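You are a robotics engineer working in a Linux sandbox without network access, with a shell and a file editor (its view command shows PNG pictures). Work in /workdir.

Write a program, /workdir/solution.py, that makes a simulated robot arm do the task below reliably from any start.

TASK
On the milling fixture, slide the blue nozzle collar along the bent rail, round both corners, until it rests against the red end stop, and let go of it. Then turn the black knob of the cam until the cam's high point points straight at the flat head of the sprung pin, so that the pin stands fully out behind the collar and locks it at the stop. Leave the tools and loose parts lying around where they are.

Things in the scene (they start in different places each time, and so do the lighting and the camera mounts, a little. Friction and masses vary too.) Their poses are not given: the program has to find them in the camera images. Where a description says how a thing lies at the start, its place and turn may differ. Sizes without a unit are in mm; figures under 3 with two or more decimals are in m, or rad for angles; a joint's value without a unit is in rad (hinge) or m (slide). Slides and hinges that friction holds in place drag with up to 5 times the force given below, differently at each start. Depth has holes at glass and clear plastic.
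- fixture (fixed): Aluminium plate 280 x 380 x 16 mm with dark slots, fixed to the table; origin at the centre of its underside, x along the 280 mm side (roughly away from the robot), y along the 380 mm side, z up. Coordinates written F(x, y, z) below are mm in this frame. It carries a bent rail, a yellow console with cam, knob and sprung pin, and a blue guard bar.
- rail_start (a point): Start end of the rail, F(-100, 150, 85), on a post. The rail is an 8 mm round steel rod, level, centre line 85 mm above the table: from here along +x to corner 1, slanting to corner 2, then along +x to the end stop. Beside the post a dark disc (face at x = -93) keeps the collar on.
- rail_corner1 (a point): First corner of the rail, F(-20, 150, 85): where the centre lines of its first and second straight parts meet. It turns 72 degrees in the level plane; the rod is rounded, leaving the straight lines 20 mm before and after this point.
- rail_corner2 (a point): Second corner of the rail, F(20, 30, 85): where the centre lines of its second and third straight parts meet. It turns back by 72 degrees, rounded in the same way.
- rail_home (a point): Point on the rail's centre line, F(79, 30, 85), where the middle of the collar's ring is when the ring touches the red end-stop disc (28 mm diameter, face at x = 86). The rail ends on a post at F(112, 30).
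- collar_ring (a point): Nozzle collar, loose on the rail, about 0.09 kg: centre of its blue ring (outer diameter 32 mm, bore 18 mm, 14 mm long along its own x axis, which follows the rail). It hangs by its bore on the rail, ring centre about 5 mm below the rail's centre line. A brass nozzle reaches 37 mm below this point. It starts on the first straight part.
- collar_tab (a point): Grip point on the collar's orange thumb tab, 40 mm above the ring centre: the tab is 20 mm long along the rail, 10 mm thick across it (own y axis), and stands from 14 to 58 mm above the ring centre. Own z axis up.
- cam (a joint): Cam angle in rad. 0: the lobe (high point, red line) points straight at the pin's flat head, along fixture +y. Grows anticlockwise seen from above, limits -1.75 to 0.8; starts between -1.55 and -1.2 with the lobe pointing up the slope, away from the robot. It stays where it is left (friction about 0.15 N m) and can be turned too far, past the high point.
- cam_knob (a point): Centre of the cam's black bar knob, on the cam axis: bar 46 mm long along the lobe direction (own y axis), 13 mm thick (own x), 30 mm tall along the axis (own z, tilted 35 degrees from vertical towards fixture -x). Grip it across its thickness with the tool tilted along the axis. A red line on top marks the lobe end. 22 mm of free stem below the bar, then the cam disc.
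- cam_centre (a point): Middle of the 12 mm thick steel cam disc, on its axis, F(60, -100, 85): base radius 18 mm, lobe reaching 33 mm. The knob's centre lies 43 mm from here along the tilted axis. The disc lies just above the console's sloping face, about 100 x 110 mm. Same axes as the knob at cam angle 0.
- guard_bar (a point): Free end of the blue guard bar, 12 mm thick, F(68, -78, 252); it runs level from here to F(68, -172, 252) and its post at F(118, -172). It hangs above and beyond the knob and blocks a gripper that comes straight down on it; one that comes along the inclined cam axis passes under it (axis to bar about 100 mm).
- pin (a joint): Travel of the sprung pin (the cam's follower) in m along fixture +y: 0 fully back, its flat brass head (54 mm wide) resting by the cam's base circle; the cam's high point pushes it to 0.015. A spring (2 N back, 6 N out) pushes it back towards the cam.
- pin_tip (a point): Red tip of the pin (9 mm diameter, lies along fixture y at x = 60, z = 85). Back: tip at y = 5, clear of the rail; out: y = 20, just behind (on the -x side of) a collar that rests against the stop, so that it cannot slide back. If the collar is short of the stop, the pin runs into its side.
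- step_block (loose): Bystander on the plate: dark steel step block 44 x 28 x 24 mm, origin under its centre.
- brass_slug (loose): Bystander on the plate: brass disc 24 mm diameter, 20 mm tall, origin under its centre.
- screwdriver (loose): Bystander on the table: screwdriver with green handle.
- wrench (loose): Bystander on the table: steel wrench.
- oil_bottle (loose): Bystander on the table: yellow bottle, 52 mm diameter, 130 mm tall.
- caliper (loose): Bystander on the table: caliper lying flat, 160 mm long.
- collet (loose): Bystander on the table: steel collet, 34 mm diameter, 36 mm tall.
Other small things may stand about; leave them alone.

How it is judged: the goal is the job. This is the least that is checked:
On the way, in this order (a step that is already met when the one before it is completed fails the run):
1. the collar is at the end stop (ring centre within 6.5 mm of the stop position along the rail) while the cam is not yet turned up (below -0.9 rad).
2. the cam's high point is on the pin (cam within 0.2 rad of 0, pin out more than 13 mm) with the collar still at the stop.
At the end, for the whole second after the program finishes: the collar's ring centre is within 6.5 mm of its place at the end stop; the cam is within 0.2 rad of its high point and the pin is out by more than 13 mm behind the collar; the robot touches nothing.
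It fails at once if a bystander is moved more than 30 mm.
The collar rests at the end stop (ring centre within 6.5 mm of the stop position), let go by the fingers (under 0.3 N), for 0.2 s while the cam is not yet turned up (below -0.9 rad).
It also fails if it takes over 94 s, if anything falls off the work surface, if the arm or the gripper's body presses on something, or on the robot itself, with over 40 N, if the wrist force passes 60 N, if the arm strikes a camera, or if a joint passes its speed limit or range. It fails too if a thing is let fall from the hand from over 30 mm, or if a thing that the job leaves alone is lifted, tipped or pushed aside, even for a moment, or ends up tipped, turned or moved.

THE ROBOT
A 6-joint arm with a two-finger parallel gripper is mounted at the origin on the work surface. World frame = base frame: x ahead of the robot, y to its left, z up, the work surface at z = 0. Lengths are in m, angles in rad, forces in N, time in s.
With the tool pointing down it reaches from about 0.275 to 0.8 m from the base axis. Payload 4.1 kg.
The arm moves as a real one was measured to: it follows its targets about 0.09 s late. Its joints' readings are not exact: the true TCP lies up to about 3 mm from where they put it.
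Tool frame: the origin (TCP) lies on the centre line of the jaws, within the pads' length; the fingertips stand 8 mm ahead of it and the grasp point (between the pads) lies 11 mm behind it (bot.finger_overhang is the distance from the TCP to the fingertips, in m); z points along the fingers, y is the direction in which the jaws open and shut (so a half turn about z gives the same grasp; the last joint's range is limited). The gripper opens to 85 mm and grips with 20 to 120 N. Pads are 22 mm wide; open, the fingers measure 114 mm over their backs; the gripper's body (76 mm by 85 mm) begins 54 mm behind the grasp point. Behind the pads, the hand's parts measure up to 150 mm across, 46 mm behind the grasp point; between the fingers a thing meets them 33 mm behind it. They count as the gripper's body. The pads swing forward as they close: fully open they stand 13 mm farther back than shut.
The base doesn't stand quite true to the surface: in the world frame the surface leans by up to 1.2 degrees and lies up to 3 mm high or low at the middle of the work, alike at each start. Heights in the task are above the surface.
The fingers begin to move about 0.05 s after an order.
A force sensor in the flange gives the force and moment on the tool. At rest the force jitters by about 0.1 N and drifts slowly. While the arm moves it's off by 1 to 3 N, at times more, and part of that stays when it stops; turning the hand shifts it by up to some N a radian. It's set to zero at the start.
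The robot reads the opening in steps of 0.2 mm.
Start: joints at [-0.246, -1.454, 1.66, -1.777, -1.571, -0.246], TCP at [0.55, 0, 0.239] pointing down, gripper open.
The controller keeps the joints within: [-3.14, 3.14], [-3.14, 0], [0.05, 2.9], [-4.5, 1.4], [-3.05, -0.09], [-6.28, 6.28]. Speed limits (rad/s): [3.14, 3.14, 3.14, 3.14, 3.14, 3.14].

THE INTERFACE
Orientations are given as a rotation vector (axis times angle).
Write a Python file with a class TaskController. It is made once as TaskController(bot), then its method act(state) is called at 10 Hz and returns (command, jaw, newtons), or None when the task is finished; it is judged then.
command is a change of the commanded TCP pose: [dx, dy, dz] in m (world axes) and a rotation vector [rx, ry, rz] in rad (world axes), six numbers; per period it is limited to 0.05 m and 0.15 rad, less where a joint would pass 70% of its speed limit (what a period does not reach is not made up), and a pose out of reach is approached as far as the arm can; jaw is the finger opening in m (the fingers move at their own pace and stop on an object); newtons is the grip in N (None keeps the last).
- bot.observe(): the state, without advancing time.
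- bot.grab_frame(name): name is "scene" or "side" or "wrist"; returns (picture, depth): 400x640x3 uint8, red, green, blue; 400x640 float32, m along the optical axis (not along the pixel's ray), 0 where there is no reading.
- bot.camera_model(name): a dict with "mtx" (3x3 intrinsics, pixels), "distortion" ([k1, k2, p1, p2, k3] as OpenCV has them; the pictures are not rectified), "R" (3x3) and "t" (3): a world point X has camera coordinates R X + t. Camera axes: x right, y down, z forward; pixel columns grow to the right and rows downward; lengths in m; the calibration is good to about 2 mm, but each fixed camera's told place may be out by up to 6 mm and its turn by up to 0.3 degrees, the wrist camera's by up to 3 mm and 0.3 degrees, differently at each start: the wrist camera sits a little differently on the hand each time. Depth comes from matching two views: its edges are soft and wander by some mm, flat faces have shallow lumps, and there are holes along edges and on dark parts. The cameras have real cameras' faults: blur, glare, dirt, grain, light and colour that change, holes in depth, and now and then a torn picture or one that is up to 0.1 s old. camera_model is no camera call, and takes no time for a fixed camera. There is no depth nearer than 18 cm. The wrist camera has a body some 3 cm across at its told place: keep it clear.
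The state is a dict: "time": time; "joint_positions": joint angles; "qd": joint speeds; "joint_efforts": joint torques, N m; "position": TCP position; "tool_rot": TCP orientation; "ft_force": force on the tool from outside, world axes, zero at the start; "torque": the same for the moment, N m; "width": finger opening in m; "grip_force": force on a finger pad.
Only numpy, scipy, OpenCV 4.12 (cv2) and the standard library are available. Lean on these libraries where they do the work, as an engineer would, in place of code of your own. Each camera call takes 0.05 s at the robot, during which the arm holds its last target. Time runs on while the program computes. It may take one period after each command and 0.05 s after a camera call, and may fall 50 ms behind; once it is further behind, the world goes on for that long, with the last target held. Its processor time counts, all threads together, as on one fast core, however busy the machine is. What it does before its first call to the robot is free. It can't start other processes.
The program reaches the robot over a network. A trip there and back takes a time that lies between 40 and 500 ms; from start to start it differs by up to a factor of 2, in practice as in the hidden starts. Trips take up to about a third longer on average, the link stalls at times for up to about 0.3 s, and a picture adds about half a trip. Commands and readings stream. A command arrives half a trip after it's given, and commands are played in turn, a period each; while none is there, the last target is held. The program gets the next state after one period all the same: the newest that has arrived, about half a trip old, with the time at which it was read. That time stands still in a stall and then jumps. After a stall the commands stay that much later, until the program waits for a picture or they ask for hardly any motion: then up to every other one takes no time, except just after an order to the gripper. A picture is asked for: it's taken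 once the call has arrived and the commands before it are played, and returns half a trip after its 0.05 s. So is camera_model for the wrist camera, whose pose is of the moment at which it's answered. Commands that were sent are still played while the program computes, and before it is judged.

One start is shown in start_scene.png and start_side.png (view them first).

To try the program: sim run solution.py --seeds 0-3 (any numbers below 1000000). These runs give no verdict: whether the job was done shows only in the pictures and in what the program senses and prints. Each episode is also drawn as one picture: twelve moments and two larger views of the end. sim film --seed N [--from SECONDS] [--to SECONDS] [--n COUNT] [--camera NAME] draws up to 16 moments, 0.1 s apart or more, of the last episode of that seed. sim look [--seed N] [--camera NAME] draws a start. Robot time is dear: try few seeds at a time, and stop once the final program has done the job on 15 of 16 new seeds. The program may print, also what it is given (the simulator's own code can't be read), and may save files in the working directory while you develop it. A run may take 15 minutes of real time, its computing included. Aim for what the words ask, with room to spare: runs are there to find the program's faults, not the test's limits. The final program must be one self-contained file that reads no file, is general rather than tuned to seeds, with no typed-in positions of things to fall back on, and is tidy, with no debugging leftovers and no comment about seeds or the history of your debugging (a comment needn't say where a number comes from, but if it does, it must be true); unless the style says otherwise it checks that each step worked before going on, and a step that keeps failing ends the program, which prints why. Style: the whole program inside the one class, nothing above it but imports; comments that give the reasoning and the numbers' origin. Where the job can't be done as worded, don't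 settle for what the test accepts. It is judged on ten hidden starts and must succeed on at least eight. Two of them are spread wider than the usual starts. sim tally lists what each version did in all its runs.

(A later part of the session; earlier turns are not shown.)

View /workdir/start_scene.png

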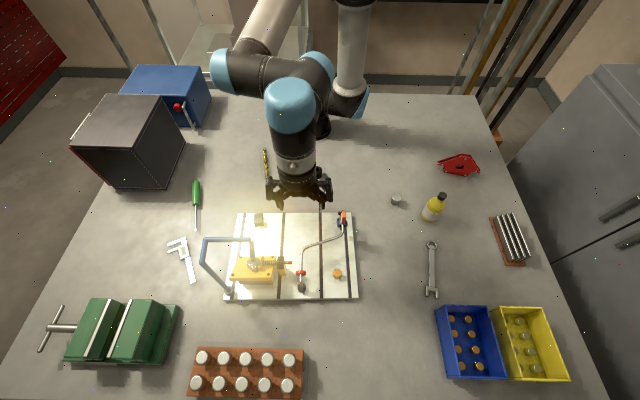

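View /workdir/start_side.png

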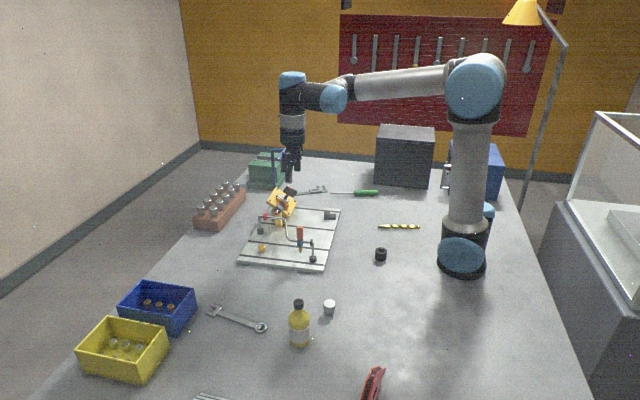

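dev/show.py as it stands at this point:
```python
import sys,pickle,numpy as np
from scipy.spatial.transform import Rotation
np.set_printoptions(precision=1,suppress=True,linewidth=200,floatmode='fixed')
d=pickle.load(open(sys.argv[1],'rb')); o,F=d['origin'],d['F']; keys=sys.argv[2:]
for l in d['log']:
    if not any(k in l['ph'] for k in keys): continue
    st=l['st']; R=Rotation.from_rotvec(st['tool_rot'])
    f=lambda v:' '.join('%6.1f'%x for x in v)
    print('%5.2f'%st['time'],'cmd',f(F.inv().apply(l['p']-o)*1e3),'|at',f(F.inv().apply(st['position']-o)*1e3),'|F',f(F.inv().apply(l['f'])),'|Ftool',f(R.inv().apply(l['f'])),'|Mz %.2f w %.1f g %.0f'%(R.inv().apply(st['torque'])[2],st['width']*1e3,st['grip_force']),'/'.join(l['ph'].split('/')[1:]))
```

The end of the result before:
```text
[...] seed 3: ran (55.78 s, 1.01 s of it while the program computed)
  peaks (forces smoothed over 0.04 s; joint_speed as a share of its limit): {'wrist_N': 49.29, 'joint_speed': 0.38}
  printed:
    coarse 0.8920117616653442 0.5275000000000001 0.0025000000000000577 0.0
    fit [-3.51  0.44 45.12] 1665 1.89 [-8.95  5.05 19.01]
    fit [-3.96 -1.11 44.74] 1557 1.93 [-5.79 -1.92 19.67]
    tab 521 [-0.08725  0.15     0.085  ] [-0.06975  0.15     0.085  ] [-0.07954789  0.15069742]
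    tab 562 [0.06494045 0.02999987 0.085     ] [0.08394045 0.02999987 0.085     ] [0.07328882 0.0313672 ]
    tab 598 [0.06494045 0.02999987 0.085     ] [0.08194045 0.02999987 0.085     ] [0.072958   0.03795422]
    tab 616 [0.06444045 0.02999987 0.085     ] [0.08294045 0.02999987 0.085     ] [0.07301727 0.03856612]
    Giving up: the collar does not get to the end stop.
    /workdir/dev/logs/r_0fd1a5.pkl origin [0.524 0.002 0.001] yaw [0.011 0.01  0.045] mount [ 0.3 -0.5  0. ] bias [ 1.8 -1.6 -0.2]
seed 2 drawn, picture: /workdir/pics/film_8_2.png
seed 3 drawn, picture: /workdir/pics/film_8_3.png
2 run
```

```bash
cd /workdir; python3 dev/show.py dev/logs/r_20628b.pkl grip_tab slide release | awk 'NR>25 && NR<290'| cut -c1-95,123-
```

View /workdir/pics/film_8_2.png

```text
12.61 cmd  -61.8  150.0  114.7 |at  -61.7  150.0  130.3 |F   -0.3   -0.3   -0.6 |Ftool    0.3  .0 g 0 grip_tab/move
12.72 cmd  -61.7  150.0  112.7 |at  -61.8  150.0  125.6 |F    0.4    0.0    0.1 |Ftool   -0.4  .0 g 0 grip_tab/move
12.82 cmd  -61.8  150.0  111.4 |at  -61.7  150.0  121.9 |F   -0.5    0.4    0.3 |Ftool    0.5  .0 g 0 grip_tab/move
12.91 cmd  -61.8  150.0  111.0 |at  -61.7  150.0  119.1 |F   -0.2    0.4   -0.3 |Ftool    0.2  .0 g 0 grip_tab/move
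13.03 cmd  -61.8  150.0  111.0 |at  -61.8  150.0  115.5 |F    0.0    0.4   -0.6 |Ftool   -0.0  .0 g 0 grip_tab/close_on/hold
13.12 cmd  -61.8  150.0  111.0 |at  -61.8  150.0  113.7 |F   -0.3    0.4   -0.4 |Ftool    0.3  .0 g 0 grip_tab/close_on/hold
13.23 cmd  -61.8  150.0  111.0 |at  -61.8  150.0  111.9 |F   -0.6    0.4   -0.3 |Ftool    0.6  .0 g 0 grip_tab/close_on/hold
13.33 cmd  -61.8  150.0  111.0 |at  -61.8  150.0  111.2 |F   -0.6    0.1   -0.0 |Ftool    0.6  .0 g 0 grip_tab/close_on/hold
13.42 cmd  -61.8  150.0  111.0 |at  -61.8  150.0  111.0 |F   -0.6    0.0   -0.2 |Ftool    0.6  .1 g 0 grip_tab/close_on/hold
13.53 cmd  -61.8  150.0  111.0 |at  -61.7  150.0  111.0 |F   -0.1    0.7    1.0 |Ftool    0.1  7 g 26 grip_tab/close_on/hold
13.60 cmd  -61.8  150.0  111.4 |at  -61.7  150.0  111.0 |F   -0.6   -0.0    0.5 |Ftool    0.6  7 g 26 slide/move
13.73 cmd  -61.7  150.0  112.3 |at  -61.7  150.0  111.0 |F   -0.3    0.5    0.7 |Ftool    0.3  7 g 26 slide/move
13.82 cmd  -61.8  150.0  113.5 |at  -61.7  150.0  111.0 |F   -0.4   -0.2    0.3 |Ftool    0.4  7 g 26 slide/move
13.93 cmd  -61.8  150.0  114.7 |at  -61.7  150.0  111.0 |F   -0.0    0.6    0.0 |Ftool    0.0  7 g 26 slide/move
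14.01 cmd  -61.8  150.0  115.6 |at  -61.8  150.0  111.1 |F   -0.6    0.0   -1.3 |Ftool    0.6  7 g 26 slide/move
14.12 cmd  -61.8  150.0  116.0 |at  -61.8  150.0  111.8 |F   -0.3   -0.0   -1.7 |Ftool    0.3  7 g 26 slide/move
14.22 cmd  -61.8  150.0  116.0 |at  -61.8  150.0  112.8 |F   -0.3    0.4   -1.6 |Ftool    0.3  7 g 26 slide/tare/settle/hold
14.28 cmd  -61.8  150.0  116.0 |at  -61.8  150.0  113.6 |F   -0.2    0.3   -1.7 |Ftool    0.2  7 g 26 slide/tare/settle/hold
14.41 cmd  -61.8  150.0  116.0 |at  -61.8  150.0  115.0 |F    0.1    0.3   -1.3 |Ftool   -0.1  7 g 26 slide/tare/settle/hold
14.53 cmd  -61.8  150.0  116.0 |at  -61.8  150.0  115.8 |F   -0.4    0.5   -1.9 |Ftool    0.4  7 g 26 slide/tare/hold
14.63 cmd  -59.7  150.0  116.0 |at  -61.8  150.0  115.9 |F    0.0    0.0    0.0 |Ftool    0.0  7 g 26 slide
14.72 cmd  -57.7  150.0  116.0 |at  -61.8  150.0  115.9 |F    0.3    0.3   -0.3 |Ftool   -0.3  7 g 26 slide
14.79 cmd  -55.7  150.0  116.0 |at  -61.8  150.0  115.9 |F   -0.2   -0.4   -0.1 |Ftool    0.2  7 g 26 slide
14.93 cmd  -53.8  150.0  116.0 |at  -61.8  150.0  115.9 |F   -0.4    0.1   -0.5 |Ftool    0.4  7 g 26 slide
15.02 cmd  -51.7  150.0  116.0 |at  -60.9  150.0  115.9 |F   -0.7    0.1   -0.2 |Ftool    0.7  7 g 26 slide
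15.12 cmd  -49.7  150.0  116.0 |at  -58.8  150.0  115.9 |F   -0.7    0.3    0.1 |Ftool    0.7  7 g 26 slide
15.22 cmd  -47.7  150.0  116.0 |at  -56.8  150.0  115.9 |F   -0.3    0.1   -0.2 |Ftool    0.3  7 g 26 slide
15.29 cmd  -45.8  150.0  116.0 |at  -55.5  150.0  115.9 |F   -0.7   -0.1    0.3 |Ftool    0.7  7 g 26 slide
15.43 cmd  -43.7  150.0  116.0 |at  -52.6  150.0  115.9 |F   -0.4    0.1    0.3 |Ftool    0.4  7 g 26 slide
15.53 cmd  -41.7  150.0  116.0 |at  -50.8  150.0  115.9 |F   -0.6    0.0    0.4 |Ftool    0.6  7 g 26 slide
15.63 cmd  -39.8  150.0  116.0 |at  -48.6  150.0  115.9 |F   -0.9    0.5    0.2 |Ftool    0.9  7 g 26 slide
15.70 cmd  -37.8  149.9  116.0 |at  -47.3  150.0  115.9 |F   -0.3    0.1    0.3 |Ftool    0.3  7 g 26 slide
15.82 cmd  -35.8  149.7  116.0 |at  -44.8  150.0  115.9 |F   -0.5    0.4    0.3 |Ftool    0.5  7 g 26 slide
15.90 cmd  -33.8  149.3  116.0 |at  -43.3  150.0  115.9 |F   -0.4    0.7   -0.0 |Ftool    0.4  7 g 26 slide
16.02 cmd  -31.9  148.8  116.0 |at  -41.0  150.0  115.9 |F   -0.3   -0.5    0.8 |Ftool    0.3  7 g 26 slide
16.11 cmd  -30.0  148.1  116.0 |at  -39.1  150.0  115.9 |F   -1.2   -0.1    0.2 |Ftool    1.2  7 g 26 slide
16.22 cmd  -28.1  147.3  116.0 |at  -37.0  149.8  115.9 |F   -0.4   -0.3    0.3 |Ftool    0.4  7 g 26 slide
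16.32 cmd  -26.4  146.4  116.0 |at  -35.0  149.5  115.9 |F   -0.6    0.2    0.2 |Ftool    0.6  7 g 26 slide
16.43 cmd  -24.7  145.4  116.0 |at  -32.7  149.0  115.9 |F   -0.4    0.2   -0.1 |Ftool    0.4  7 g 26 slide
16.52 cmd  -23.0  144.2  116.0 |at  -31.1  148.5  115.9 |F   -0.4   -0.3    0.2 |Ftool    0.2  7 g 26 slide
16.62 cmd  -21.5  142.9  116.0 |at  -29.3  147.8  115.9 |F   -1.2    0.3   -0.5 |Ftool    1.3  7 g 26 slide
16.73 cmd  -20.1  141.5  116.0 |at  -27.3  146.9  115.9 |F   -0.9   -0.4   -0.3 |Ftool    0.6  7 g 26 slide
16.79 cmd  -18.7  140.1  116.0 |at  -26.1  146.2  115.9 |F   -0.4   -0.2   -0.2 |Ftool    0.3  7 g 26 slide
16.79 cmd  -17.5  138.5  116.0 |at  -26.1  146.2  115.9 |F   -0.4   -0.2   -0.2 |Ftool    0.3  7 g 26 slide
17.02 cmd  -16.4  136.8  116.0 |at  -22.3  143.6  115.9 |F   -0.0    0.3   -0.3 |Ftool    0.2  7 g 26 slide
17.13 cmd  -15.4  135.1  116.0 |at  -21.4  142.7  115.9 |F   -0.8    0.3   -0.4 |Ftool    0.8  7 g 26 slide
17.19 cmd  -14.5  133.3  116.0 |at  -20.7  142.1  115.9 |F   -0.8    0.0    0.0 |Ftool    0.6  7 g 26 slide
17.30 cmd  -13.8  131.4  116.0 |at  -19.2  140.5  115.9 |F   -0.6    0.4    0.2 |Ftool    0.7  7 g 26 slide
17.41 cmd  -13.2  129.5  116.0 |at  -17.8  138.9  115.9 |F   -0.8    0.9   -0.3 |Ftool    1.2  7 g 26 slide
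17.52 cmd  -12.5  127.6  116.0 |at  -16.6  137.1  115.9 |F   -0.3    0.3    0.3 |Ftool    0.5  7 g 26 slide
17.62 cmd  -11.9  125.7  116.0 |at  -15.5  135.2  115.9 |F   -0.3    0.0    0.5 |Ftool    0.1  7 g 26 slide
17.72 cmd  -11.3  123.8  116.0 |at  -14.7  133.5  115.9 |F   -0.4    0.1   -0.1 |Ftool    0.3  7 g 26 slide
17.82 cmd  -10.6  121.9  116.0 |at  -13.9  131.5  115.9 |F   -0.3    0.9   -0.1 |Ftool    0.9  7 g 26 slide
17.91 cmd  -10.0  120.0  116.0 |at  -13.4  130.0  115.9 |F   -0.7    0.2    0.4 |Ftool    0.4  7 g 26 slide
18.03 cmd   -9.4  118.1  116.0 |at  -12.6  127.6  115.9 |F   -0.4   -0.0    0.4 |Ftool    0.1  7 g 26 slide
18.10 cmd   -8.7  116.2  116.0 |at  -12.2  126.3  115.9 |F   -0.5    0.7   -0.0 |Ftool    0.8  7 g 26 slide
18.23 cmd   -8.1  114.3  116.0 |at  -11.4  124.0  115.9 |F   -0.2    0.3    0.4 |Ftool    0.4  7 g 26 slide
18.32 cmd   -7.5  112.4  116.0 |at  -10.8  122.2  115.9 |F    0.1    0.7    0.0 |Ftool    0.6  7 g 26 slide
18.39 cmd   -6.8  110.5  116.0 |at  -10.3  120.8  115.9 |F   -0.6    0.7   -0.1 |Ftool    0.9  7 g 26 slide
18.52 cmd   -6.2  108.6  116.0 |at   -9.5  118.3  115.9 |F   -0.7    0.9   -0.4 |Ftool    1.0  7 g 26 slide
18.62 cmd   -5.6  106.7  116.0 |at   -8.8  116.4  115.9 |F   -0.2    0.2    0.1 |Ftool    0.3  7 g 26 slide
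18.73 cmd   -5.0  104.9  116.0 |at   -8.2  114.3  115.9 |F   -0.2    0.7   -0.2 |Ftool    0.7  7 g 26 slide
18.82 cmd   -4.3  103.0  116.0 |at   -7.6  112.6  115.9 |F   -0.2    0.6   -0.1 |Ftool    0.7  7 g 26 slide
18.91 cmd   -3.7  101.1  116.0 |at   -7.1  111.0  115.9 |F   -0.3    0.4   -0.3 |Ftool    0.4  7 g 26 slide
18.97 cmd   -3.1   99.2  116.0 |at   -6.7  109.9  115.9 |F   -0.4    1.1   -0.1 |Ftool    1.1  7 g 26 slide
18.97 cmd   -2.4   97.3  116.0 |at   -6.7  109.9  115.9 |F   -0.4    1.1   -0.1 |Ftool    1.1  7 g 26 slide
19.23 cmd   -1.8   95.4  116.0 |at   -5.0  104.8  115.9 |F   -0.2    0.3   -0.0 |Ftool    0.4  7 g 26 slide
19.31 cmd   -1.2   93.5  116.0 |at   -4.5  103.4  115.9 |F   -0.3    0.6    0.1 |Ftool    0.6  7 g 26 slide
19.42 cmd   -0.5   91.6  116.0 |at   -3.8  101.4  115.9 |F   -0.4    0.4   -0.4 |Ftool    0.5  7 g 26 slide
19.52 cmd    0.1   89.7  116.0 |at   -3.2   99.3  115.9 |F   -0.2    0.5    0.0 |Ftool    0.6  7 g 26 slide
19.62 cmd    0.7   87.8  116.0 |at   -2.5   97.4  115.9 |F   -0.8    0.1   -0.5 |Ftool    0.3  7 g 26 slide
19.73 cmd    1.4   85.9  116.0 |at   -1.8   95.3  115.9 |F   -0.4    0.0    0.1 |Ftool    0.1  7 g 26 slide
19.81 cmd    2.0   84.0  116.0 |at   -1.4   93.9  115.9 |F   -0.6    0.7   -0.2 |Ftool    0.8  7 g 26 slide
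19.93 cmd    2.6   82.1  116.0 |at   -0.6   91.7  115.9 |F   -0.7    0.6   -0.4 |Ftool    0.8  7 g 26 slide
20.03 cmd    3.3   80.2  116.0 |at    0.1   89.7  115.9 |F   -0.5    0.4    0.3 |Ftool    0.5  7 g 26 slide
20.12 cmd    3.9   78.3  116.0 |at    0.6   88.1  115.9 |F   -0.3    0.5    0.1 |Ftool    0.5  7 g 26 slide
20.23 cmd    4.5   76.4  116.0 |at    1.3   85.9  115.9 |F   -0.2    1.0   -0.3 |Ftool    1.0  7 g 26 slide
20.32 cmd    5.2   74.5  116.0 |at    1.9   84.1  115.9 |F   -0.3    0.3    0.1 |Ftool    0.4  7 g 26 slide
20.42 cmd    5.8   72.6  116.0 |at    2.5   82.4  115.9 |F   -0.6    0.2   -0.1 |Ftool    0.4  7 g 26 slide
20.52 cmd    6.4   70.7  116.0 |at    3.2   80.3  115.9 |F   -0.6    0.4   -0.5 |Ftool    0.6  7 g 26 slide
20.63 cmd    7.1   68.8  116.0 |at    3.9   78.3  115.9 |F   -0.7    0.7    0.3 |Ftool    0.9  7 g 26 slide
20.68 cmd    7.7   66.9  116.0 |at    4.2   77.3  115.9 |F   -0.2    0.6   -0.1 |Ftool    0.7  7 g 26 slide
20.80 cmd    8.3   65.0  116.0 |at    4.9   75.1  115.9 |F   -0.4    0.2    0.3 |Ftool    0.3  7 g 26 slide
20.91 cmd    9.0   63.1  116.0 |at    5.6   73.1  115.9 |F   -0.7    0.2    0.2 |Ftool    0.4  7 g 26 slide
21.02 cmd    9.6   61.2  116.0 |at    6.3   70.8  115.9 |F   -0.3    1.1    0.2 |Ftool    1.1  7 g 26 slide
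21.12 cmd   10.2   59.3  116.0 |at    7.0   68.9  115.9 |F   -0.6    0.3    0.2 |Ftool    0.5  7 g 26 slide
21.22 cmd   10.9   57.4  116.0 |at    7.6   67.2  115.9 |F   -0.8    1.1    0.1 |Ftool    1.3  7 g 26 slide
21.32 cmd   11.5   55.5  116.0 |at    8.2   65.1  115.9 |F   -0.4    0.5    0.1 |Ftool    0.6  7 g 26 slide
21.42 cmd   12.1   53.6  116.0 |at    8.8   63.4  115.9 |F   -0.0    0.8   -0.1 |Ftool    0.8  7 g 26 slide
21.52 cmd   12.8   51.7  116.0 |at    9.4   61.5  115.9 |F   -0.4    0.2   -0.1 |Ftool    0.3  7 g 26 slide
21.62 cmd   13.4   49.8  116.0 |at   10.1   59.5  115.9 |F   -0.5    0.5   -0.0 |Ftool    0.6  7 g 26 slide
21.73 cmd   14.0   47.9  116.0 |at   10.8   57.6  115.9 |F   -0.3    0.4   -0.0 |Ftool    0.5  7 g 26 slide
21.82 cmd   14.8   46.1  116.0 |at   11.4   55.7  115.9 |F   -0.0   -0.1   -0.0 |Ftool   -0.1  7 g 26 slide
21.93 cmd   15.7   44.3  116.0 |at   12.0   53.8  115.9 |F   -0.4    0.3   -0.0 |Ftool    0.4  7 g 26 slide
22.02 cmd   16.8   42.6  116.0 |at   12.7   51.9  115.9 |F   -0.4   -0.3    0.3 |Ftool   -0.2  7 g 26 slide
22.13 cmd   17.9   41.0  116.0 |at   13.4   49.8  115.9 |F   -0.4    0.2    0.5 |Ftool    0.3  7 g 26 slide
22.20 cmd   19.2   39.4  116.0 |at   13.8   48.6  115.9 |F   -0.8    0.5    0.3 |Ftool    0.8  7 g 26 slide
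22.32 cmd   20.5   38.0  116.0 |at   14.7   46.2  115.9 |F   -0.3   -0.0    0.7 |Ftool    0.1  7 g 26 slide
22.42 cmd   22.0   36.6  116.0 |at   15.5   44.6  115.9 |F   -0.3    0.0    0.2 |Ftool    0.2  7 g 26 slide
22.52 cmd   23.6   35.4  116.0 |at   16.6   42.7  115.9 |F   -0.4    0.2   -0.1 |Ftool    0.4  7 g 26 slide
22.61 cmd   25.2   34.2  116.0 |at   17.6   41.4  115.9 |F   -0.5   -0.2    0.2 |Ftool    0.1  7 g 26 slide
22.72 cmd   27.0   33.2  116.0 |at   18.9   39.7  115.9 |F   -0.3    0.7   -0.0 |Ftool    0.7  7 g 26 slide
22.83 cmd   28.8   32.4  116.0 |at   20.5   38.0  115.9 |F   -1.4    0.3   -0.4 |Ftool    1.2  7 g 26 slide
22.93 cmd   30.6   31.6  116.0 |at   21.9   36.7  115.9 |F   -0.6    0.1   -0.2 |Ftool    0.5  7 g 26 slide
23.03 cmd   32.5   31.0  116.0 |at   23.6   35.4  115.9 |F   -0.6   -0.0    0.0 |Ftool    0.4  7 g 26 slide
23.12 cmd   34.5   30.6  116.0 |at   24.9   34.4  115.9 |F   -0.8   -0.3    0.1 |Ftool    0.5  7 g 26 slide
23.22 cmd   36.5   30.2  116.0 |at   26.7   33.4  115.9 |F   -0.1    0.6    0.1 |Ftool    0.4  7 g 26 slide
23.32 cmd   38.4   30.0  116.0 |at   28.4   32.5  115.9 |F   -0.5    0.1    0.2 |Ftool    0.5  7 g 26 slide
23.43 cmd   40.4   30.0  116.0 |at   30.6   31.6  115.9 |F   -0.2    0.0   -0.1 |Ftool    0.2  7 g 26 slide
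23.52 cmd   42.4   30.0  116.0 |at   32.3   31.1  115.9 |F   -1.0    0.0    0.3 |Ftool    0.9  7 g 26 slide
23.63 cmd   44.4   30.0  116.0 |at   34.4   30.6  115.9 |F   -0.6   -0.0    0.2 |Ftool    0.5  7 g 26 slide
23.73 cmd   46.4   30.0  116.0 |at   36.2   30.3  115.9 |F   -0.7   -0.2    0.1 |Ftool    0.6  7 g 26 slide
23.83 cmd   48.4   30.0  116.0 |at   38.4   30.1  115.9 |F   -0.2   -0.1    0.5 |Ftool    0.2  7 g 26 slide
23.93 cmd   50.4   30.0  116.0 |at   40.2   30.0  115.9 |F   -0.8   -0.2   -0.2 |Ftool    0.8  7 g 26 slide
24.03 cmd   52.4   30.0  116.0 |at   42.4   30.0  115.9 |F   -0.7    0.3   -0.1 |Ftool    0.7  7 g 26 slide
24.12 cmd   54.4   30.0  116.0 |at   44.2   30.0  115.9 |F    0.1    0.3    0.4 |Ftool   -0.1  7 g 26 slide
24.23 cmd   56.4   30.0  116.0 |at   46.2   30.0  115.9 |F   -0.2   -0.0    0.4 |Ftool    0.2  7 g 26 slide
24.33 cmd   58.4   30.0  116.0 |at   48.4   30.0  115.9 |F   -0.5   -0.1    0.3 |Ftool    0.5  7 g 26 slide
24.43 cmd   60.4   30.0  116.0 |at   50.2   30.0  115.9 |F   -0.7   -0.1    0.3 |Ftool    0.7  7 g 26 slide
24.53 cmd   62.4   30.0  116.0 |at   52.4   30.0  115.9 |F   -0.6   -0.1    0.3 |Ftool    0.6  7 g 26 slide
24.61 cmd   64.4   30.0  116.0 |at   53.9   30.0  115.9 |F   -0.4   -0.1   -0.1 |Ftool    0.4  7 g 26 slide
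24.70 cmd   66.4   30.0  116.0 |at   55.7   30.0  115.9 |F   -0.2   -0.1   -0.3 |Ftool    0.2  7 g 26 slide
24.82 cmd   68.4   30.0  116.0 |at   58.2   30.0  115.9 |F   -0.7   -0.0    0.2 |Ftool    0.7  7 g 26 slide
24.93 cmd   69.4   30.0  116.0 |at   60.4   30.0  115.9 |F   -0.6    0.1    0.1 |Ftool    0.6  7 g 26 slide
25.01 cmd   70.4   30.0  116.0 |at   61.9   30.0  115.9 |F   -0.5    0.2    0.5 |Ftool    0.5  7 g 26 slide
25.06 cmd   71.4   30.0  116.0 |at   62.9   30.0  115.9 |F   -0.5   -0.1   -0.1 |Ftool    0.5  7 g 26 slide
25.23 cmd   72.4   30.0  116.0 |at   66.2   30.0  115.9 |F   -0.8    0.3   -0.4 |Ftool    0.8  7 g 26 slide
25.29 cmd   73.4   30.0  116.0 |at   67.6   30.0  115.9 |F   -0.5    0.2   -0.7 |Ftool    0.5  7 g 26 slide
25.43 cmd   74.4   30.0  116.0 |at   69.4   30.0  115.9 |F   -0.9   -0.1   -0.0 |Ftool    0.9  7 g 26 slide
25.52 cmd   74.9   30.0  116.0 |at   70.3   30.0  115.9 |F   -0.6    0.1    0.4 |Ftool    0.6  7 g 26 slide
25.62 cmd   75.4   30.0  116.0 |at   71.3   30.0  115.9 |F   -0.8    0.1    0.0 |Ftool    0.8  7 g 26 slide
25.73 cmd   75.9   30.0  116.0 |at   72.4   30.0  115.9 |F   -0.7    0.2   -0.0 |Ftool    0.7  7 g 26 slide
25.83 cmd   76.4   30.0  116.0 |at   73.4   30.0  115.9 |F   -0.4   -0.1   -0.0 |Ftool    0.4  7 g 26 slide
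25.93 cmd   76.9   30.0  116.0 |at   74.2   30.0  115.9 |F    0.0    0.1    0.5 |Ftool   -0.0  7 g 26 slide
26.02 cmd   77.4   30.0  116.0 |at   74.8   30.0  115.9 |F   -0.3   -0.2    0.5 |Ftool    0.3  7 g 26 slide
26.12 cmd   77.9   30.0  116.0 |at   75.4   30.0  115.9 |F   -1.3   -0.3    0.2 |Ftool    1.3  7 g 26 slide
26.23 cmd   77.9   30.0  116.0 |at   75.6   30.0  115.8 |F   -5.1   -0.2    1.6 |Ftool    5.1  7 g 26 slide/hold
26.29 cmd   77.9   30.0  116.0 |at   75.7   30.0  115.7 |F   -7.7   -0.2    2.4 |Ftool    7.7  7 g 26 slide/hold
26.37 cmd   77.9   30.0  116.0 |at   75.9   30.1  115.6 |F  -10.6   -0.4    2.2 |Ftool   10.6  7 g 26 slide/hold
26.37 cmd   77.9   30.0  116.0 |at   75.9   30.1  115.6 |F  -10.6   -0.4    2.2 |Ftool   10.6  7 g 26 slide/hold
26.63 cmd   77.7   30.0  116.0 |at   76.7   30.1  115.5 |F  -14.5   -0.4    4.0 |Ftool   14.5  7 g 26 slide
26.69 cmd   77.7   30.0  116.0 |at   76.8   30.1  115.5 |F  -15.5   -0.6    4.5 |Ftool   15.5  7 g 26 slide/hold
26.82 cmd   77.5   30.0  116.0 |at   76.8   30.1  115.5 |F  -15.9   -0.8    4.2 |Ftool   15.9  7 g 26 slide
26.91 cmd   77.5   30.0  116.0 |at   76.8   30.1  115.5 |F  -15.5   -0.7    4.6 |Ftool   15.5  7 g 26 slide/hold
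27.00 cmd   77.3   30.0  116.0 |at   76.8   30.1  115.5 |F  -15.5   -0.9    3.8 |Ftool   15.5  7 g 26 slide
27.12 cmd   77.3   30.0  116.0 |at   76.7   30.1  115.5 |F  -14.0   -0.8    3.4 |Ftool   14.0  7 g 26 slide/hold
27.22 cmd   77.1   30.0  116.0 |at   76.7   30.1  115.5 |F  -13.5   -0.5    2.9 |Ftool   13.5  7 g 26 slide
27.33 cmd   77.1   30.0  116.0 |at   76.6   30.1  115.5 |F  -11.6   -0.9    2.3 |Ftool   11.6  7 g 26 slide/hold
27.43 cmd   76.9   30.0  116.0 |at   76.5   30.0  115.5 |F  -10.3   -0.8    1.5 |Ftool   10.3  7 g 26 slide
27.53 cmd   76.9   30.0  116.0 |at   76.5   30.0  115.5 |F  -10.0   -1.3    1.3 |Ftool   10.0  7 g 26 slide/hold
27.62 cmd   76.7   30.0  116.0 |at   76.4   30.0  115.5 |F   -8.6   -1.0    0.9 |Ftool    8.7  7 g 26 slide
27.73 cmd   76.7   30.0  116.0 |at   76.4   30.0  115.5 |F   -8.4   -0.7    0.7 |Ftool    8.4  7 g 26 slide/hold
27.83 cmd   76.5   30.0  116.0 |at   76.4   30.0  115.5 |F   -6.9   -0.8    0.4 |Ftool    6.9  7 g 26 slide
27.93 cmd   76.5   30.0  116.0 |at   76.3   30.0  115.5 |F   -6.6   -0.6   -0.3 |Ftool    6.6  7 g 26 slide/hold
28.01 cmd   76.3   30.0  116.0 |at   76.3   30.0  115.5 |F   -5.2   -0.6   -0.4 |Ftool    5.2  7 g 26 slide
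28.12 cmd   76.3   30.0  116.0 |at   76.3   30.0  115.5 |F   -4.8   -0.8   -0.9 |Ftool    4.8  7 g 26 slide/hold
28.22 cmd   76.1   30.0  116.0 |at   76.2   30.0  115.6 |F   -3.7   -1.1   -0.9 |Ftool    3.7  7 g 26 slide
28.32 cmd   76.1   30.0  116.0 |at   76.2   30.0  115.6 |F   -3.4   -0.6   -0.7 |Ftool    3.4  7 g 26 slide/hold
28.36 cmd   75.9   30.0  116.0 |at   76.1   30.0  115.6 |F   -3.3   -0.4   -0.9 |Ftool    3.3  7 g 26 slide
28.51 cmd   75.9   30.0  116.0 |at   76.1   30.0  115.7 |F   -2.1   -0.7   -0.7 |Ftool    2.1  7 g 26 slide/hold
28.62 cmd   75.9   30.0  115.7 |at   76.0   30.0  115.8 |F   -1.0   -0.4   -0.2 |Ftool    1.0  7 g 26 slide/move
28.71 cmd   75.9   30.0  115.0 |at   76.0   30.0  115.8 |F   -1.0   -0.8    0.1 |Ftool    1.0  7 g 26 slide/move
28.82 cmd   75.9   30.0  114.0 |at   76.0   30.0  115.9 |F   -0.2   -0.3   -0.1 |Ftool    0.2  7 g 26 slide/move
28.91 cmd   75.9   30.0  113.0 |at   75.9   30.0  115.9 |F   -0.4   -0.2    0.3 |Ftool    0.4  7 g 26 slide/move
29.02 cmd   75.9   30.0  112.3 |at   75.9   30.0  115.7 |F   -0.7   -0.3    0.0 |Ftool    0.7  7 g 26 slide/move
29.12 cmd   75.9   30.0  112.0 |at   75.9   30.0  115.1 |F   -0.1   -0.5    0.1 |Ftool    0.1  7 g 26 slide/move
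29.22 cmd   75.9   30.0  112.0 |at   75.9   30.0  114.3 |F    0.2   -0.6    0.3 |Ftool   -0.2  7 g 26 release/hold
29.32 cmd   75.9   30.0  112.0 |at   75.9   30.0  113.2 |F   -0.1   -0.2   -0.3 |Ftool    0.1  7 g 26 release/hold
29.41 cmd   75.9   30.0  112.0 |at   75.9   30.0  112.5 |F   -0.3   -0.2    0.2 |Ftool    0.3  7 g 26 release/hold
29.52 cmd   75.9   30.0  112.0 |at   75.9   30.0  112.0 |F   -0.6   -0.3    0.7 |Ftool    0.6  7 g 26 release/hold
29.62 cmd   75.9   30.0  112.0 |at   75.9   30.0  112.0 |F   -0.1   -0.2    1.1 |Ftool    0.1  .7 g 0 release/hold
31.73 cmd   77.7   30.0  205.4 |at   78.0   30.0  210.0 |F   -0.5    0.1    1.2 |Ftool    0.5  .0 g 0 grip_tab/move
32.48 cmd   77.1   30.0  194.5 |at   77.9   30.0  210.0 |F   -0.2    0.4    1.1 |Ftool    0.2  .0 g 0 grip_tab/move
32.59 cmd   76.3   30.0  181.5 |at   77.9   30.0  210.0 |F   -0.5    0.1    0.9 |Ftool    0.5  .0 g 0 grip_tab/move
32.68 cmd   75.7   30.0  170.6 |at   77.9   30.0  210.0 |F   -0.3    0.1    0.8 |Ftool    0.3  .0 g 0 grip_tab/move
32.76 cmd   75.4   30.0  166.0 |at   78.0   30.0  209.1 |F   -0.4    0.0    1.7 |Ftool    0.4  .0 g 0 grip_tab/move
32.88 cmd   75.4   30.0  166.0 |at   77.6   30.0  201.5 |F   -0.8   -0.0    1.1 |Ftool    0.8  .0 g 0 grip_tab/tare/settle/hold
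32.98 cmd   75.4   30.0  166.0 |at   77.0   30.0  191.1 |F   -1.0    0.5    1.3 |Ftool    1.0  .0 g 0 grip_tab/tare/settle/hold
33.07 cmd   75.4   30.0  166.0 |at   76.3   30.0  179.8 |F   -0.5   -0.3    1.0 |Ftool    0.5  .0 g 0 grip_tab/tare/settle/hold
33.18 cmd   75.4   30.0  166.0 |at   75.5   30.0  169.2 |F   -0.4    0.1    0.8 |Ftool    0.4  .0 g 0 grip_tab/tare/settle/hold
33.28 cmd   75.4   30.0  166.0 |at   75.4   30.0  166.1 |F   -0.4    0.1    0.7 |Ftool    0.4  .0 g 0 grip_tab/tare/hold
33.38 cmd   75.4   30.0  165.6 |at   75.4   30.0  166.0 |F    0.0   -0.0   -0.0 |Ftool   -0.0  .0 g 0 grip_tab/move
33.48 cmd   75.4   30.0  164.3 |at   75.4   30.0  166.0 |F    0.1    0.1    0.2 |Ftool   -0.1  .0 g 0 grip_tab/move
33.59 cmd   75.4   30.0  162.3 |at   75.4   30.0  166.0 |F   -0.1   -0.0   -0.2 |Ftool    0.1  .0 g 0 grip_tab/move
33.69 cmd   75.4   30.0  159.7 |at   75.4   30.0  166.0 |F   -0.2   -0.0    0.2 |Ftool    0.2  .0 g 0 grip_tab/move
33.74 cmd   75.4   30.0  156.6 |at   75.5   30.0  166.0 |F   -0.5   -0.2    0.5 |Ftool    0.5  .0 g 0 grip_tab/move
33.86 cmd   75.4   30.0  153.0 |at   75.5   30.0  165.4 |F   -0.2   -0.0    0.3 |Ftool    0.2  .0 g 0 grip_tab/move
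33.99 cmd   75.4   30.0  149.1 |at   75.5   30.0  163.5 |F    0.4   -0.3   -0.1 |Ftool   -0.4  .0 g 0 grip_tab/move
34.08 cmd   75.4   30.0  145.0 |at   75.5   30.0  161.6 |F    0.5    0.1    0.5 |Ftool   -0.5  .0 g 0 grip_tab/move
34.19 cmd   75.4   30.0  140.7 |at   75.5   30.0  158.4 |F    0.3    0.2    0.2 |Ftool   -0.3  .0 g 0 grip_tab/move
34.27 cmd   75.4   30.0  136.3 |at   75.5   30.0  155.9 |F    0.7    0.1    0.1 |Ftool   -0.7  .0 g 0 grip_tab/move
34.39 cmd   75.4   30.0  132.0 |at   75.5   30.0  151.4 |F   -0.1    0.4   -0.1 |Ftool    0.1  .0 g 0 grip_tab/move
34.47 cmd   75.4   30.0  127.9 |at   75.5   30.0  148.4 |F    0.5    0.2    0.1 |Ftool   -0.5  .0 g 0 grip_tab/move
34.58 cmd   75.4   30.0  124.0 |at   75.5   30.0  143.8 |F   -0.3    0.6    0.2 |Ftool    0.3  .0 g 0 grip_tab/move
34.68 cmd   75.4   30.0  120.4 |at   75.5   30.0  139.2 |F   -0.1   -0.1   -0.1 |Ftool    0.1  .0 g 0 grip_tab/move
34.78 cmd   75.4   30.0  117.3 |at   75.5   30.0  135.4 |F    0.1   -0.7    0.3 |Ftool   -0.1  .0 g 0 grip_tab/move
34.86 cmd   75.4   30.0  114.7 |at   75.5   30.0  132.4 |F    0.3   -0.1   -0.0 |Ftool   -0.3  .0 g 0 grip_tab/move
34.98 cmd   75.4   30.0  112.7 |at   75.4   30.0  127.2 |F   -0.3    0.5   -0.1 |Ftool    0.3  .0 g 0 grip_tab/move
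35.04 cmd   75.4   30.0  111.4 |at   75.4   30.0  125.0 |F    0.1    0.1   -0.1 |Ftool   -0.1  .0 g 0 grip_tab/move
35.19 cmd   75.4   30.0  111.0 |at   75.4   30.0  119.6 |F    0.1    0.5    0.4 |Ftool   -0.1  .0 g 0 grip_tab/move
35.27 cmd   75.4   30.0  111.0 |at   75.4   30.0  117.1 |F    0.5    0.1    0.0 |Ftool   -0.5  .0 g 0 grip_tab/close_on/hold
35.35 cmd   75.4   30.0  111.0 |at   75.4   30.0  115.1 |F    0.4   -0.1   -0.6 |Ftool   -0.4  .0 g 0 grip_tab/close_on/hold
35.48 cmd   75.4   30.0  111.0 |at   75.4   30.0  112.7 |F   -0.1    0.0   -0.0 |Ftool    0.1  .0 g 0 grip_tab/close_on/hold
35.58 cmd   75.4   30.0  111.0 |at   75.4   30.0  111.4 |F    0.1    0.3    0.0 |Ftool   -0.1  .0 g 0 grip_tab/close_on/hold
35.67 cmd   75.4   30.0  111.0 |at   75.4   30.0  111.1 |F   -0.0    0.3   -0.2 |Ftool    0.0  .3 g 0 grip_tab/close_on/hold
35.78 cmd   75.4   30.0  111.0 |at   75.4   30.0  111.0 |F    0.3    0.4    0.2 |Ftool   -0.3  .3 g 0 grip_tab/close_on/hold
35.89 cmd   75.4   30.0  111.0 |at   75.5   30.0  111.0 |F    0.5    0.2    0.3 |Ftool   -0.5  7 g 26 grip_tab/close_on/hold
35.97 cmd   75.4   30.0  111.4 |at   75.5   30.0  111.0 |F    0.4    0.2    0.6 |Ftool   -0.4  7 g 26 slide/move
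36.09 cmd   75.4   30.0  112.3 |at   75.5   30.0  111.0 |F    0.2    0.4    0.2 |Ftool   -0.2  7 g 26 slide/move
36.17 cmd   75.4   30.0  113.5 |at   75.5   30.0  111.0 |F    0.4    0.0    0.2 |Ftool   -0.4  7 g 26 slide/move
36.27 cmd   75.4   30.0  114.7 |at   75.5   30.0  111.0 |F    0.3   -0.1    0.5 |Ftool   -0.3  7 g 26 slide/move
36.39 cmd   75.4   30.0  115.6 |at   75.4   30.0  111.1 |F    0.5    0.4   -1.4 |Ftool   -0.5  7 g 26 slide/move
36.48 cmd   75.4   30.0  116.0 |at   75.4   30.0  111.5 |F    0.1   -0.3   -0.7 |Ftool   -0.1  7 g 26 slide/move
36.57 cmd   75.4   30.0  116.0 |at   75.4   30.0  112.2 |F    0.5   -0.2   -0.8 |Ftool   -0.5  7 g 26 slide/tare/settle/hold
36.69 cmd   75.4   30.0  116.0 |at   75.4   30.0  113.7 |F   -0.2   -0.0   -0.9 |Ftool    0.2  7 g 26 slide/tare/settle/hold
36.79 cmd   75.4   30.0  116.0 |at   75.4   30.0  114.8 |F    0.6    0.5   -1.4 |Ftool   -0.6  7 g 26 slide/tare/settle/hold
36.89 cmd   75.4   30.0  116.0 |at   75.4   30.0  115.6 |F    0.2   -0.2   -1.4 |Ftool   -0.2  7 g 26 slide/tare/settle/hold
36.98 cmd   75.4   30.0  116.0 |at   75.4   30.0  115.9 |F    0.4    0.2   -1.2 |Ftool   -0.4  7 g 26 slide/tare/hold
37.09 cmd   75.9   30.0  116.0 |at   75.4   30.0  115.9 |F    0.0    0.0    0.0 |Ftool    0.0  7 g 26 slide
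37.17 cmd   76.4   30.0  116.0 |at   75.4   30.0  115.9 |F   -0.4   -0.0    0.1 |Ftool    0.4  7 g 26 slide
37.28 cmd   76.9   30.0  116.0 |at   75.4   30.0  115.9 |F   -0.2    0.3    0.1 |Ftool    0.2  7 g 26 slide
37.38 cmd   77.4   30.0  116.0 |at   75.4   30.0  115.9 |F   -0.3    0.6   -0.1 |Ftool    0.3  7 g 26 slide
37.48 cmd   77.9   30.0  116.0 |at   75.5   30.0  115.9 |F   -0.0    0.3    0.0 |Ftool    0.0  7 g 26 slide
37.54 cmd   78.4   30.0  116.0 |at   75.8   30.0  115.9 |F   -1.0    0.2    0.2 |Ftool    1.0  7 g 26 slide
37.59 cmd   78.9   30.0  116.0 |at   76.0   30.0  115.9 |F    0.0   -0.1    0.8 |Ftool   -0.0  7 g 26 slide
37.59 cmd   79.4   30.0  116.0 |at   76.0   30.0  115.9 |F    0.0   -0.1    0.8 |Ftool   -0.0  7 g 26 slide
37.89 cmd   79.9   30.0  116.0 |at   77.6   30.0  116.0 |F   -0.8   -0.2    1.6 |Ftool    0.8  7 g 26 slide
37.98 cmd   80.4   30.0  116.0 |at   77.9   30.0  116.0 |F   -0.7    0.1    2.0 |Ftool    0.7  7 g 26 slide
38.08 cmd   80.9   30.0  116.0 |at   78.4   30.0  116.0 |F   -0.8   -0.2    1.8 |Ftool    0.8  7 g 26 slide
38.18 cmd   80.9   30.0  116.0 |at   78.7   30.0  116.0 |F   -4.9   -0.3    3.8 |Ftool    5.0  7 g 26 slide/hold
38.27 cmd   80.9   30.0  116.0 |at   78.9   30.0  116.0 |F  -10.0   -0.2    6.2 |Ftool   10.1  7 g 27 slide/hold
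38.37 cmd   80.9   30.0  116.0 |at   79.1   30.0  116.0 |F  -14.8   -0.5    8.4 |Ftool   14.8  7 g 27 slide/hold
38.49 cmd   80.9   30.0  116.0 |at   79.5   30.0  116.0 |F  -14.9   -1.4    8.6 |Ftool   14.9  7 g 27 slide/hold
38.59 cmd   80.7   30.0  116.0 |at   80.0   30.0  116.0 |F  -16.1   -0.7    9.5 |Ftool   16.2  7 g 27 slide
38.67 cmd   80.7   30.0  116.0 |at   80.0   30.0  116.0 |F  -16.2   -0.9    9.2 |Ftool   16.2  7 g 27 slide/hold
38.77 cmd   80.5   30.0  116.0 |at   80.0   30.0  116.0 |F  -16.0   -0.7    9.5 |Ftool   16.1  7 g 27 slide
38.88 cmd   80.5   30.0  116.0 |at   80.0   30.0  116.0 |F  -15.4   -0.9    9.3 |Ftool   15.5  7 g 27 slide/hold
38.96 cmd   80.3   30.0  116.0 |at   80.0   30.0  116.0 |F  -14.1   -0.7    8.1 |Ftool   14.1  7 g 27 slide
39.07 cmd   80.3   30.0  116.0 |at   80.0   30.0  116.0 |F  -13.5   -0.3    7.8 |Ftool   13.6  7 g 27 slide/hold
39.17 cmd   80.1   30.0  116.0 |at   79.9   30.0  116.0 |F  -12.0   -0.6    6.8 |Ftool   12.0  7 g 27 slide
39.28 cmd   80.1   30.0  116.0 |at   79.9   30.0  116.0 |F  -11.6   -0.7    6.6 |Ftool   11.6  7 g 27 slide/hold
39.35 cmd   79.9   30.0  116.0 |at   79.8   30.0  116.0 |F   -9.9   -0.6    6.1 |Ftool    9.9  7 g 27 slide
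39.47 cmd   79.9   30.0  116.0 |at   79.8   29.9  116.0 |F   -9.5   -0.9    5.4 |Ftool    9.5  7 g 27 slide/hold
39.58 cmd   79.7   30.0  116.0 |at   79.8   29.9  116.0 |F   -7.5   -0.9    4.9 |Ftool    7.5  7 g 27 slide
39.67 cmd   79.7   30.0  116.0 |at   79.7   29.9  116.0 |F   -7.3   -1.1    4.4 |Ftool    7.3  7 g 27 slide/hold
39.77 cmd   79.5   30.0  116.0 |at   79.7   29.9  116.0 |F   -5.3   -0.7    3.9 |Ftool    5.3  7 g 27 slide
39.89 cmd   79.5   30.0  116.0 |at   79.7   29.9  116.0 |F   -4.7   -0.6    3.4 |Ftool    4.7  7 g 27 slide/hold
39.97 cmd   79.3   30.0  116.0 |at   79.6   29.9  116.1 |F   -4.0   -0.9    2.9 |Ftool    4.0  7 g 27 slide
40.07 cmd   79.3   30.0  116.0 |at   79.6   29.9  116.1 |F   -3.3   -0.9    3.1 |Ftool    3.3  7 g 27 slide/hold
40.17 cmd   79.3   30.0  115.7 |at   79.6   29.9  116.1 |F   -2.0   -0.4    2.3 |Ftool    2.0  7 g 26 slide/move
40.27 cmd   79.3   30.0  115.0 |at   79.5   29.9  116.1 |F   -1.7   -0.6    2.1 |Ftool    1.7  7 g 26 slide/move
40.38 cmd   79.3   30.0  114.0 |at   79.5   29.9  116.1 |F   -0.2   -0.2    1.7 |Ftool    0.2  7 g 26 slide/move
40.46 cmd   79.3   30.0  113.0 |at   79.4   30.0  116.1 |F    0.1   -0.1    1.6 |Ftool   -0.1  7 g 26 slide/move
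40.58 cmd   79.3   30.0  112.3 |at   79.5   30.0  116.0 |F   -1.0   -0.8    3.8 |Ftool    1.0  7 g 27 slide/move
40.68 cmd   79.3   30.0  112.0 |at   79.5   30.0  115.8 |F   -3.9   -0.2    9.4 |Ftool    3.9  7 g 27 slide/move
40.79 cmd   79.3   30.0  112.0 |at   79.6   30.0  115.6 |F   -9.2    0.3   18.5 |Ftool    9.2  7 g 29 release/hold
40.89 cmd   79.3   30.0  112.0 |at   79.6   30.0  115.3 |F  -14.8    0.2   26.9 |Ftool   14.8  7 g 30 release/hold
40.98 cmd   79.3   30.0  112.0 |at   79.6   30.0  115.2 |F  -18.5   -0.2   32.3 |Ftool   18.4  7 g 31 release/hold
41.08 cmd   79.3   30.0  112.0 |at   79.6   30.0  115.1 |F  -20.3   -0.1   35.6 |Ftool   20.2  7 g 31 release/hold
41.19 cmd   79.3   30.0  112.0 |at   79.4   30.0  112.6 |F   -0.8   -0.2    1.3 |Ftool    0.8  .7 g 0 release/hold
41.25 cmd   79.3   30.0  112.0 |at   79.3   30.0  112.1 |F   -0.5    0.0    1.4 |Ftool    0.5  .5 g 0 release/hold
43.19 cmd   80.2   30.0  205.4 |at   81.0   30.0  210.0 |F   -0.1   -0.1    1.2 |Ftool    0.1  .0 g 0 grip_tab/move
44.07 cmd   78.5   30.0  194.5 |at   80.9   30.0  210.0 |F   -0.2    0.2    0.6 |Ftool    0.2  .0 g 0 grip_tab/move
44.17 cmd   76.4   30.0  181.5 |at   80.9   30.0  210.0 |F   -0.3    0.1    0.6 |Ftool    0.3  .0 g 0 grip_tab/move
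```

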